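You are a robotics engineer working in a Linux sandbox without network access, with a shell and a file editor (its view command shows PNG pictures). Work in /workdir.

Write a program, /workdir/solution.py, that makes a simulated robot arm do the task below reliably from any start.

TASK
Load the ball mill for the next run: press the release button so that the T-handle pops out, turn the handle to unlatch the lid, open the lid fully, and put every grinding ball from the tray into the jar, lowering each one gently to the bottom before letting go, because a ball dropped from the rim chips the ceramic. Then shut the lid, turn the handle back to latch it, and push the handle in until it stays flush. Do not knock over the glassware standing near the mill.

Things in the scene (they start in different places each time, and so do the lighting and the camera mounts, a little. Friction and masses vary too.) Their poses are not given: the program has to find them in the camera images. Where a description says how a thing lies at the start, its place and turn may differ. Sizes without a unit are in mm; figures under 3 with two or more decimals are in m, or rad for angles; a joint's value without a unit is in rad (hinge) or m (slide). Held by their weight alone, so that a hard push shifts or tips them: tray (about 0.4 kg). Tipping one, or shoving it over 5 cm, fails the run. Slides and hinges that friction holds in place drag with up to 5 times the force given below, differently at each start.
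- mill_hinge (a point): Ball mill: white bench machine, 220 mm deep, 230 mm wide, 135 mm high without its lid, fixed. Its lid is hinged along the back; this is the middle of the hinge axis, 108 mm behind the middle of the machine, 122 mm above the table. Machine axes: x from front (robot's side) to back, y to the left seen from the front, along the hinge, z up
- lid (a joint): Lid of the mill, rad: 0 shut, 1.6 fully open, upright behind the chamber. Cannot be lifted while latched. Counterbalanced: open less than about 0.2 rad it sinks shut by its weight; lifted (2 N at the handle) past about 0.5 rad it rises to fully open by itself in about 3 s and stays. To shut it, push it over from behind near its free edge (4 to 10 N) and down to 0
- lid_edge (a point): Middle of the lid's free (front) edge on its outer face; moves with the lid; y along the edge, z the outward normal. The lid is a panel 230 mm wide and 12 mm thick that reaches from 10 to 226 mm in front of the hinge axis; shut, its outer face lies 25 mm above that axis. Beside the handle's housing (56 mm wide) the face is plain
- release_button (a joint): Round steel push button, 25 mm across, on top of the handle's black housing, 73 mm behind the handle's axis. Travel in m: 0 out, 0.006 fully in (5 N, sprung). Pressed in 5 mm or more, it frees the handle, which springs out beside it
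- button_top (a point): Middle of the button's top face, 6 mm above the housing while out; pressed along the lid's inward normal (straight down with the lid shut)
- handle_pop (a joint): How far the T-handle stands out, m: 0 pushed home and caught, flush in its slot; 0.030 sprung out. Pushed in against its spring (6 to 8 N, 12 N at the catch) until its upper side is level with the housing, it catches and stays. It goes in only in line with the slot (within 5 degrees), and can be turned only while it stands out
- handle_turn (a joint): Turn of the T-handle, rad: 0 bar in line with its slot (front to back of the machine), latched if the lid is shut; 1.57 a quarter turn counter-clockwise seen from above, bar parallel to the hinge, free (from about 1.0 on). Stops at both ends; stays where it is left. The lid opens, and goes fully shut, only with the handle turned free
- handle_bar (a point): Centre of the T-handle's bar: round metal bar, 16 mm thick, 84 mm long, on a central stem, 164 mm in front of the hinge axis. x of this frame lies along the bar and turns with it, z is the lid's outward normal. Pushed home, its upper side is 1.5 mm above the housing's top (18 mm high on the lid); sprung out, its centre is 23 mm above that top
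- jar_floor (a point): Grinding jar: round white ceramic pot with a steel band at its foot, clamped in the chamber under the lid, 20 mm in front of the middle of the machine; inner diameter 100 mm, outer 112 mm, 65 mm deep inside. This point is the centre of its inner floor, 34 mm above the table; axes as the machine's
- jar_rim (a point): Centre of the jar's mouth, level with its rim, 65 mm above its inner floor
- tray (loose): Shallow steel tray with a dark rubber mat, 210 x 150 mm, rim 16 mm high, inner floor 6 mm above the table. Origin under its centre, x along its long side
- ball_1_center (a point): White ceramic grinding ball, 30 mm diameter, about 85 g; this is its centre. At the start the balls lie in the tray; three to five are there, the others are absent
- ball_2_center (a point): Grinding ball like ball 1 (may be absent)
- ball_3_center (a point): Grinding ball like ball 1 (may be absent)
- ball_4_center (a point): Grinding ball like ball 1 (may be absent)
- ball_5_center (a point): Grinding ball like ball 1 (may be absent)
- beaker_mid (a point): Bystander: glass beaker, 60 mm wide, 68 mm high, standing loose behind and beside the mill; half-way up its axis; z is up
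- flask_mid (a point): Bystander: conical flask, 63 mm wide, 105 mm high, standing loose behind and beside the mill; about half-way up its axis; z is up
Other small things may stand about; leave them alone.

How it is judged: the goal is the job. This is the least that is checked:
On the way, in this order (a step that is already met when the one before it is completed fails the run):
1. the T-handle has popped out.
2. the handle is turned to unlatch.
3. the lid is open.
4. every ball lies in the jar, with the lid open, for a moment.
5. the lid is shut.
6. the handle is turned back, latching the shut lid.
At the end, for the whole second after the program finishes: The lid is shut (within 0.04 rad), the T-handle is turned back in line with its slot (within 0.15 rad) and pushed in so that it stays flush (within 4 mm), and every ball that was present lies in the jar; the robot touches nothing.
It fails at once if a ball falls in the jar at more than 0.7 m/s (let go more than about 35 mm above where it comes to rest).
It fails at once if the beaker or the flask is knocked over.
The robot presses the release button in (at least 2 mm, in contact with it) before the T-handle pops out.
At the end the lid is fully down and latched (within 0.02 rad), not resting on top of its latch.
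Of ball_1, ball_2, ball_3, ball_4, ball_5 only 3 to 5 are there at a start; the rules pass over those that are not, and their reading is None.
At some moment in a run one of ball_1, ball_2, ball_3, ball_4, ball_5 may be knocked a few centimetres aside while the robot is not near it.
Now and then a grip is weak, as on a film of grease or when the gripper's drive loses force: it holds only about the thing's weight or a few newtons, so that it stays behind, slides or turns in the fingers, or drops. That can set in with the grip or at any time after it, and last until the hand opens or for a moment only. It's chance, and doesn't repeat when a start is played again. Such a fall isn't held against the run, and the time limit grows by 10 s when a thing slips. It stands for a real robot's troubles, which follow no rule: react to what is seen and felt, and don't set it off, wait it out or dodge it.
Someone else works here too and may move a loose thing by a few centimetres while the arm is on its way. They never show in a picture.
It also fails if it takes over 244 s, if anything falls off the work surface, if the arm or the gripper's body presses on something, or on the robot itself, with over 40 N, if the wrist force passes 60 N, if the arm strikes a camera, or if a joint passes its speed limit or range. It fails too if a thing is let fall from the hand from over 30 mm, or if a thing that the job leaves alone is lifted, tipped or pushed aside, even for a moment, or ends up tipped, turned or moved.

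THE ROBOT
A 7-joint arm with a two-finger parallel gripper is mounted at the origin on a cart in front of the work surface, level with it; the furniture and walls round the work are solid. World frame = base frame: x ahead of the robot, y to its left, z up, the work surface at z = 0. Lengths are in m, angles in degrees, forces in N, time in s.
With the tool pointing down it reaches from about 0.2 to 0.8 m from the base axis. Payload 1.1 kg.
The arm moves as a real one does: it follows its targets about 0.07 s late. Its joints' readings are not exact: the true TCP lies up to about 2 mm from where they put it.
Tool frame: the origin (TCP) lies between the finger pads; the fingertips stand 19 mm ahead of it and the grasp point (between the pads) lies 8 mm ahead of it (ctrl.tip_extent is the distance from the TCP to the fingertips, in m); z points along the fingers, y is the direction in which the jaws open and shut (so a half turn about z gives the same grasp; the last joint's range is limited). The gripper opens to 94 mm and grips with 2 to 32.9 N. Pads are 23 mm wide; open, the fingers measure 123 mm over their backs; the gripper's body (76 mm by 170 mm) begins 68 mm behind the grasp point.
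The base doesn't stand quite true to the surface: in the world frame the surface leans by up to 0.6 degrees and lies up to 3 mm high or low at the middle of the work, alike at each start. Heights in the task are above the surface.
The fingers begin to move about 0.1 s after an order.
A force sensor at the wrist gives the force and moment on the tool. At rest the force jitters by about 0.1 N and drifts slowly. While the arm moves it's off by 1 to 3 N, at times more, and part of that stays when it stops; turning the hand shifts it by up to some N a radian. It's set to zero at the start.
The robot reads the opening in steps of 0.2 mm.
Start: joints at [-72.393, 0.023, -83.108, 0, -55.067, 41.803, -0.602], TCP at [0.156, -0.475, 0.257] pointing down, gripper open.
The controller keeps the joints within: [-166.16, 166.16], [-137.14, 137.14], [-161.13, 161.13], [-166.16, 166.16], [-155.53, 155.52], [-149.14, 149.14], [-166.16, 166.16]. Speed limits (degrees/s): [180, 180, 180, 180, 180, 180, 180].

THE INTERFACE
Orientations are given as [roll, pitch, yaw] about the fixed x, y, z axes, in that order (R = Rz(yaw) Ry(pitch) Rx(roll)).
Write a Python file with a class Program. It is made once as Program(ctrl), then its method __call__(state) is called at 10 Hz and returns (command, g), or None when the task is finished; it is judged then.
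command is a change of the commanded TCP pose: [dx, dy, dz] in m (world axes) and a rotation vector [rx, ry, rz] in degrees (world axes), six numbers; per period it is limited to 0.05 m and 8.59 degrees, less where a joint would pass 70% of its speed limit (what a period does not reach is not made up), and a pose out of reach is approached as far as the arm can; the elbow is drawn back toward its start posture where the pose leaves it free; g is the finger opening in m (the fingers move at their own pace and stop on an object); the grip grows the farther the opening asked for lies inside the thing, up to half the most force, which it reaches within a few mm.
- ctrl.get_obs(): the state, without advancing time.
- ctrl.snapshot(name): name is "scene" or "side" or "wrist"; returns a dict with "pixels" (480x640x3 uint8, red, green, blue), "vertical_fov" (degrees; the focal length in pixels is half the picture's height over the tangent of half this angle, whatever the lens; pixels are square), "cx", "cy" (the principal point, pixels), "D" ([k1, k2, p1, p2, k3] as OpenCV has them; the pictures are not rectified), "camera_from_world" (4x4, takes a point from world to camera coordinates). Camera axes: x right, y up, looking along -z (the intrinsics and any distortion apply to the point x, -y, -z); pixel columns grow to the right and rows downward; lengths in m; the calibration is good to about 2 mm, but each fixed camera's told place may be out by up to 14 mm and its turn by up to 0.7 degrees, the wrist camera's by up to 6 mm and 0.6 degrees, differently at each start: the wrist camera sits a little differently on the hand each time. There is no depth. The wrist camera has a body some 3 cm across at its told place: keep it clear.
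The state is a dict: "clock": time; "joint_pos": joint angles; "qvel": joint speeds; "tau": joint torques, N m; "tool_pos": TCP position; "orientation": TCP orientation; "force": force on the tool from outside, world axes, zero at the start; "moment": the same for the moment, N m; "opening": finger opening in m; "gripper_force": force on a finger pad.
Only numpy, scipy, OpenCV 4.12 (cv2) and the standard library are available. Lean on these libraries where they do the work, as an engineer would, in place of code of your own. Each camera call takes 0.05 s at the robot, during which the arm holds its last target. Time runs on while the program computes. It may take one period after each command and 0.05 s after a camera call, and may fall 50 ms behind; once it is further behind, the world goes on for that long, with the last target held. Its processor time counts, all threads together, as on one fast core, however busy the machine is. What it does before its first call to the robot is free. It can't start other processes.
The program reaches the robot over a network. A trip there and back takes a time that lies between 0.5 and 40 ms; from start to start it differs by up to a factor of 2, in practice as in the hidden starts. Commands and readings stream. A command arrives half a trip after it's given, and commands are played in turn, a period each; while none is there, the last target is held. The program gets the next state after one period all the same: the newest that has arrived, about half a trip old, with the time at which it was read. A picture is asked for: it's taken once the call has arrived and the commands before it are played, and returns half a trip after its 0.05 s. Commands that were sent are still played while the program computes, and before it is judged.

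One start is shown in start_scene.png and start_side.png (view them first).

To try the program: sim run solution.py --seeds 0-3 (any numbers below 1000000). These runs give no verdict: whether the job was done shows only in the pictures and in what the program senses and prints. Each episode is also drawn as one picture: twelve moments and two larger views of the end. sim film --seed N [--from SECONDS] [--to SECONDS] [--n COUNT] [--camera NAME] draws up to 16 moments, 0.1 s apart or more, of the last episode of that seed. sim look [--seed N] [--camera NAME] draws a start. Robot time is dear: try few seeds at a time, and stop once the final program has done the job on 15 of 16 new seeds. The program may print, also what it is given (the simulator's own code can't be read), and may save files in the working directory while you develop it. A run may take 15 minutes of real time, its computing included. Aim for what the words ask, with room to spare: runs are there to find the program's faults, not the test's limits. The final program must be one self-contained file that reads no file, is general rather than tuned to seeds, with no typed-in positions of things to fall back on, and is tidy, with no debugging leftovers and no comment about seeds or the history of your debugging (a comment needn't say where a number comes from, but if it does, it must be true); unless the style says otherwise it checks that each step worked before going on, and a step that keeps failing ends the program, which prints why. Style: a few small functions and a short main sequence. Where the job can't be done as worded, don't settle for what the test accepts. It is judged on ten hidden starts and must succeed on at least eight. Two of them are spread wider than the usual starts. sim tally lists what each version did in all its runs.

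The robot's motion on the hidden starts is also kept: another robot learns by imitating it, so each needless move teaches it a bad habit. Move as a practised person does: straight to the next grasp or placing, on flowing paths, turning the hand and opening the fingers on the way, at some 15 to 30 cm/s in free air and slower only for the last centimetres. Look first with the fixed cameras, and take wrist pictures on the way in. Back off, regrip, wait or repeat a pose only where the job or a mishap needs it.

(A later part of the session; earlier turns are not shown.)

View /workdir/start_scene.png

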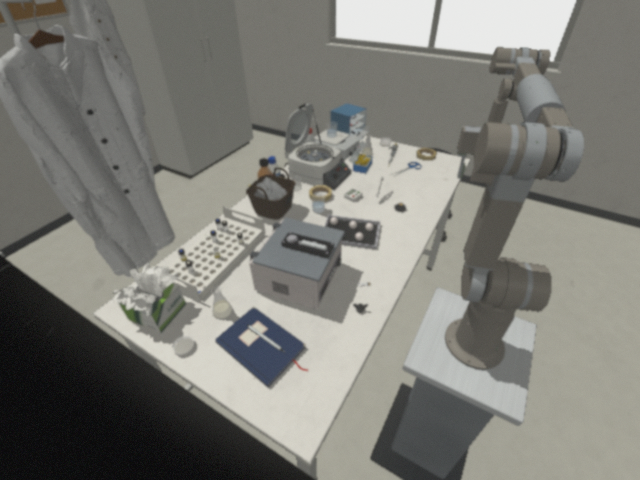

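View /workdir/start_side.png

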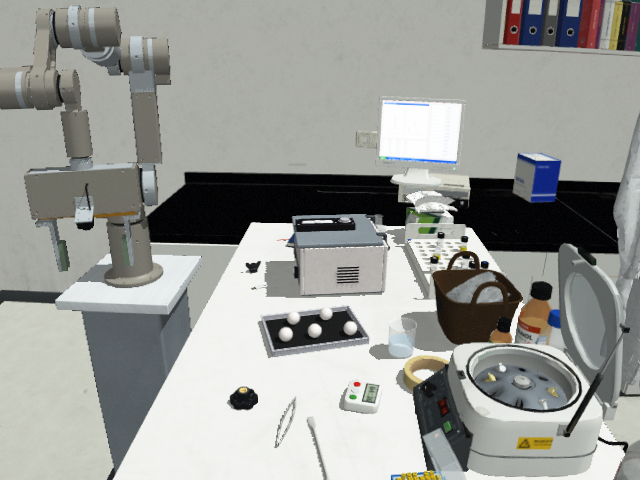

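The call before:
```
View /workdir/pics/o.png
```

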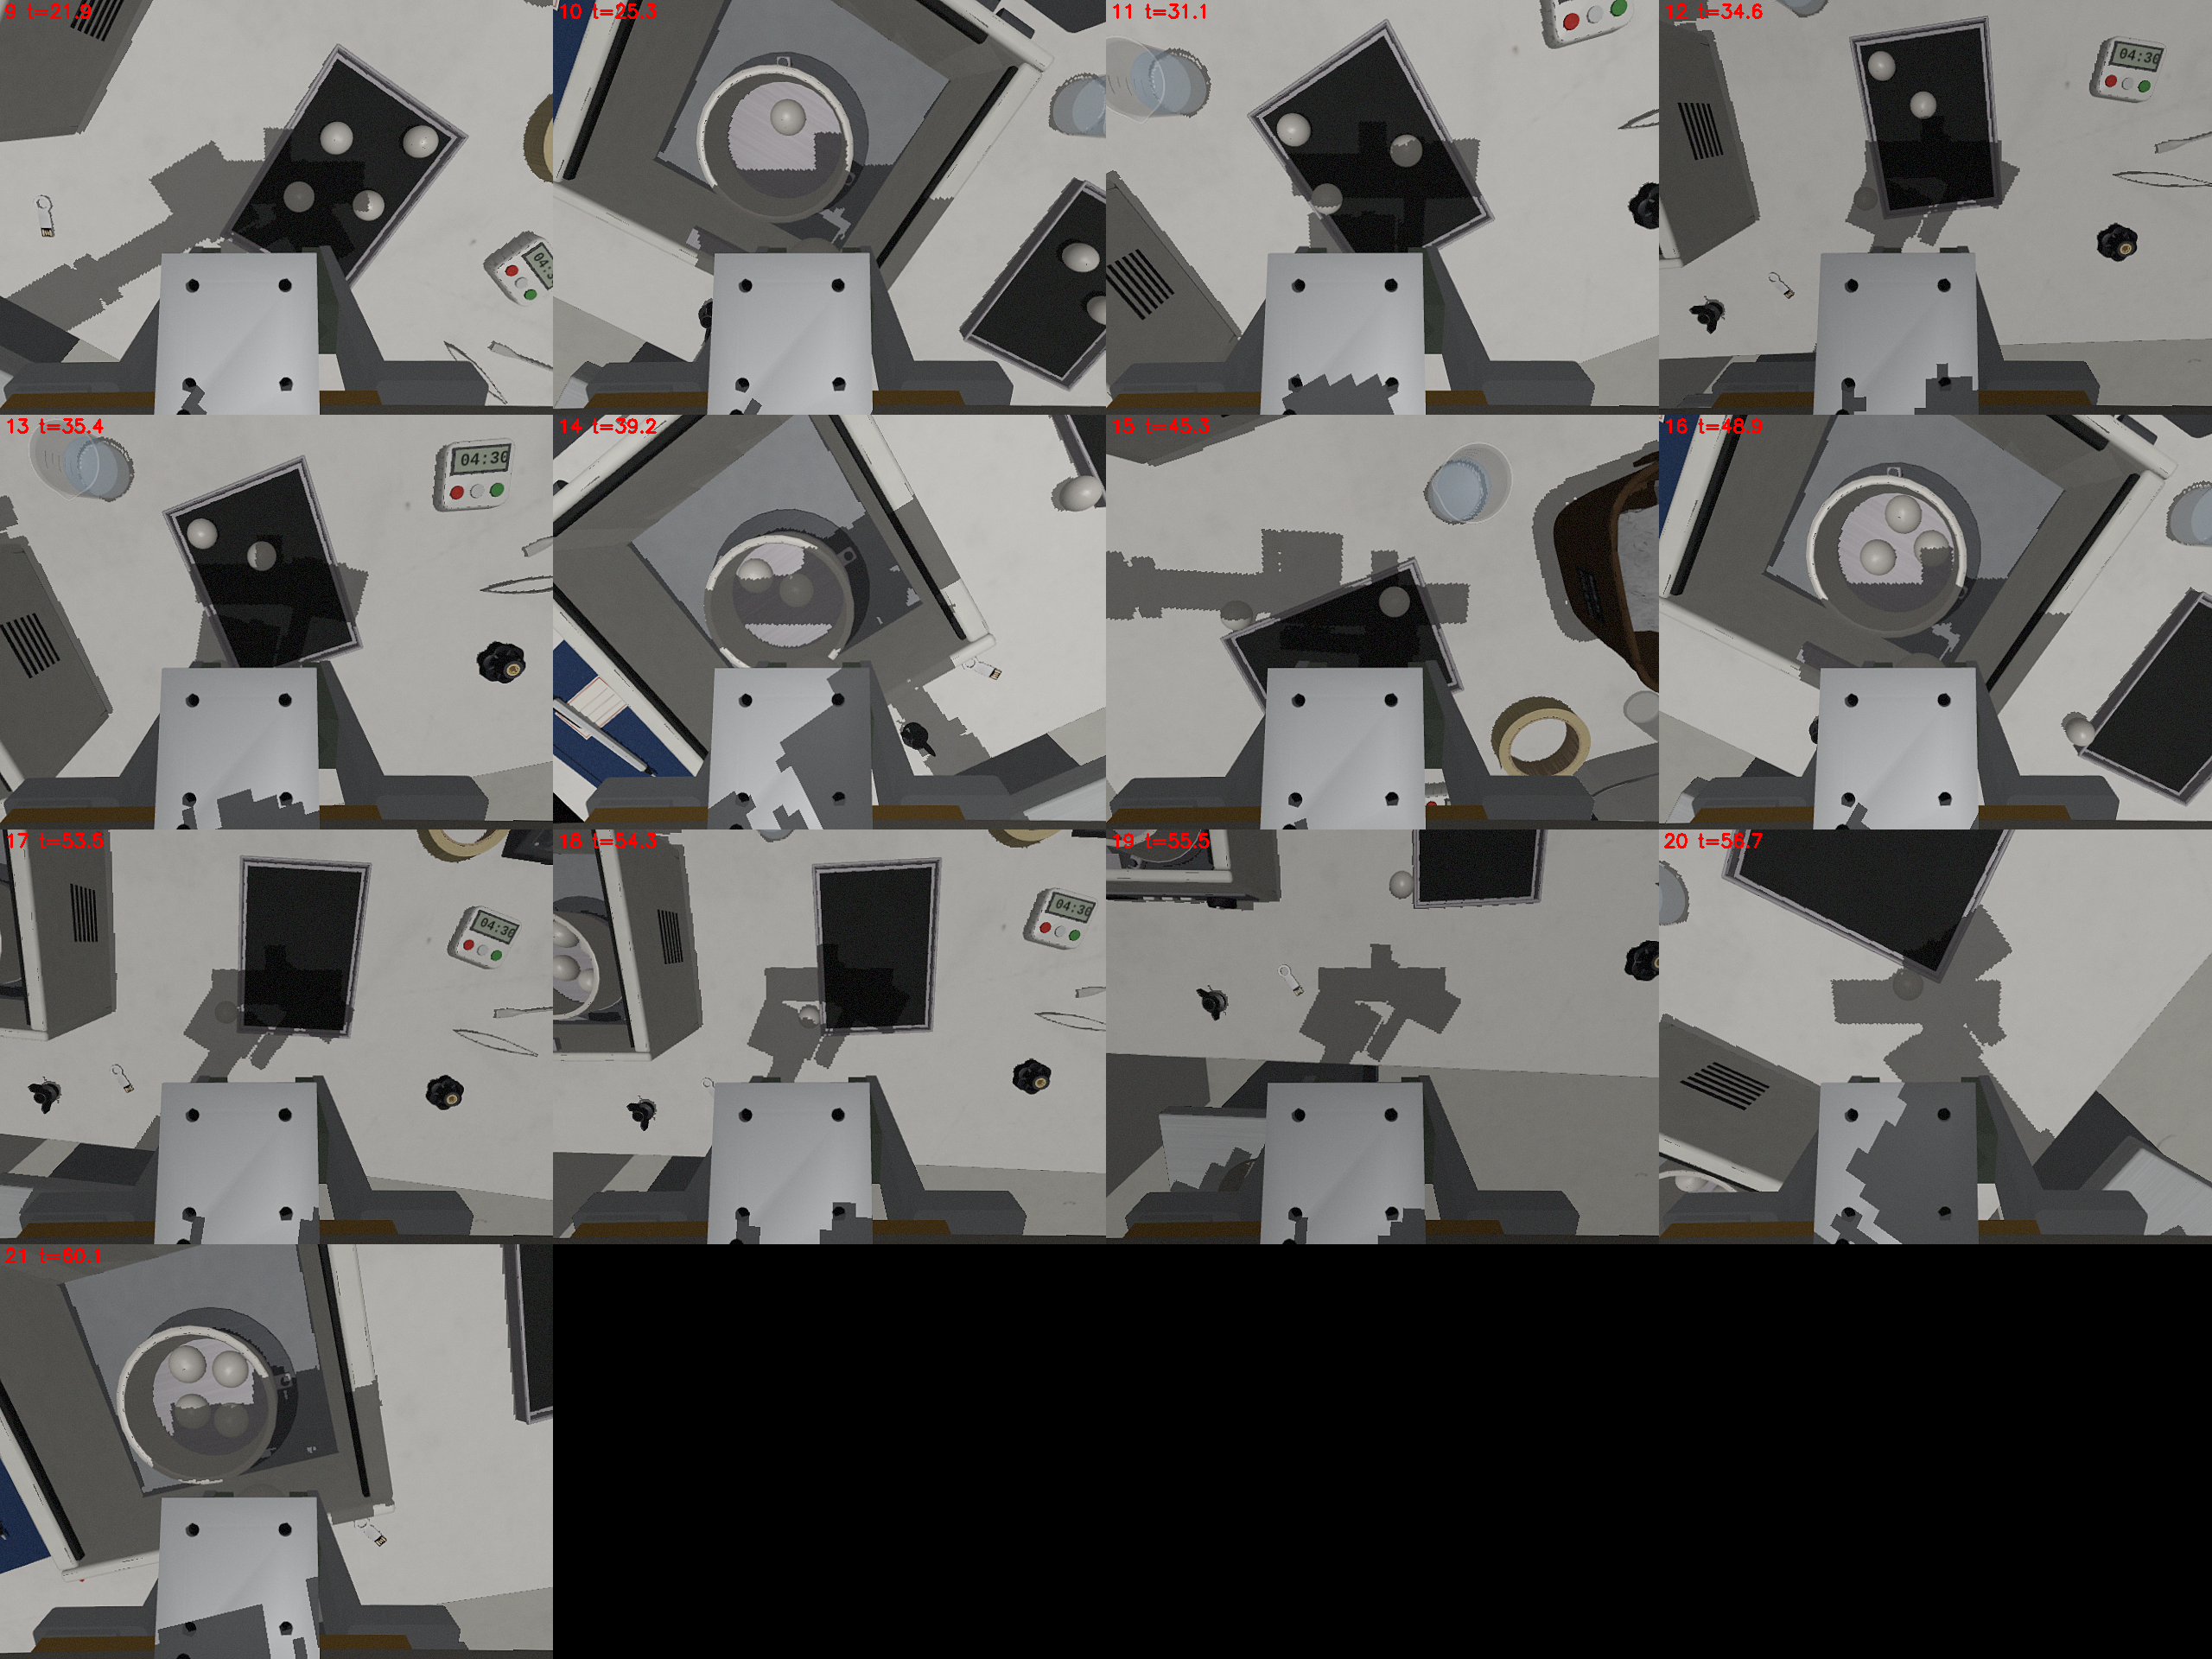

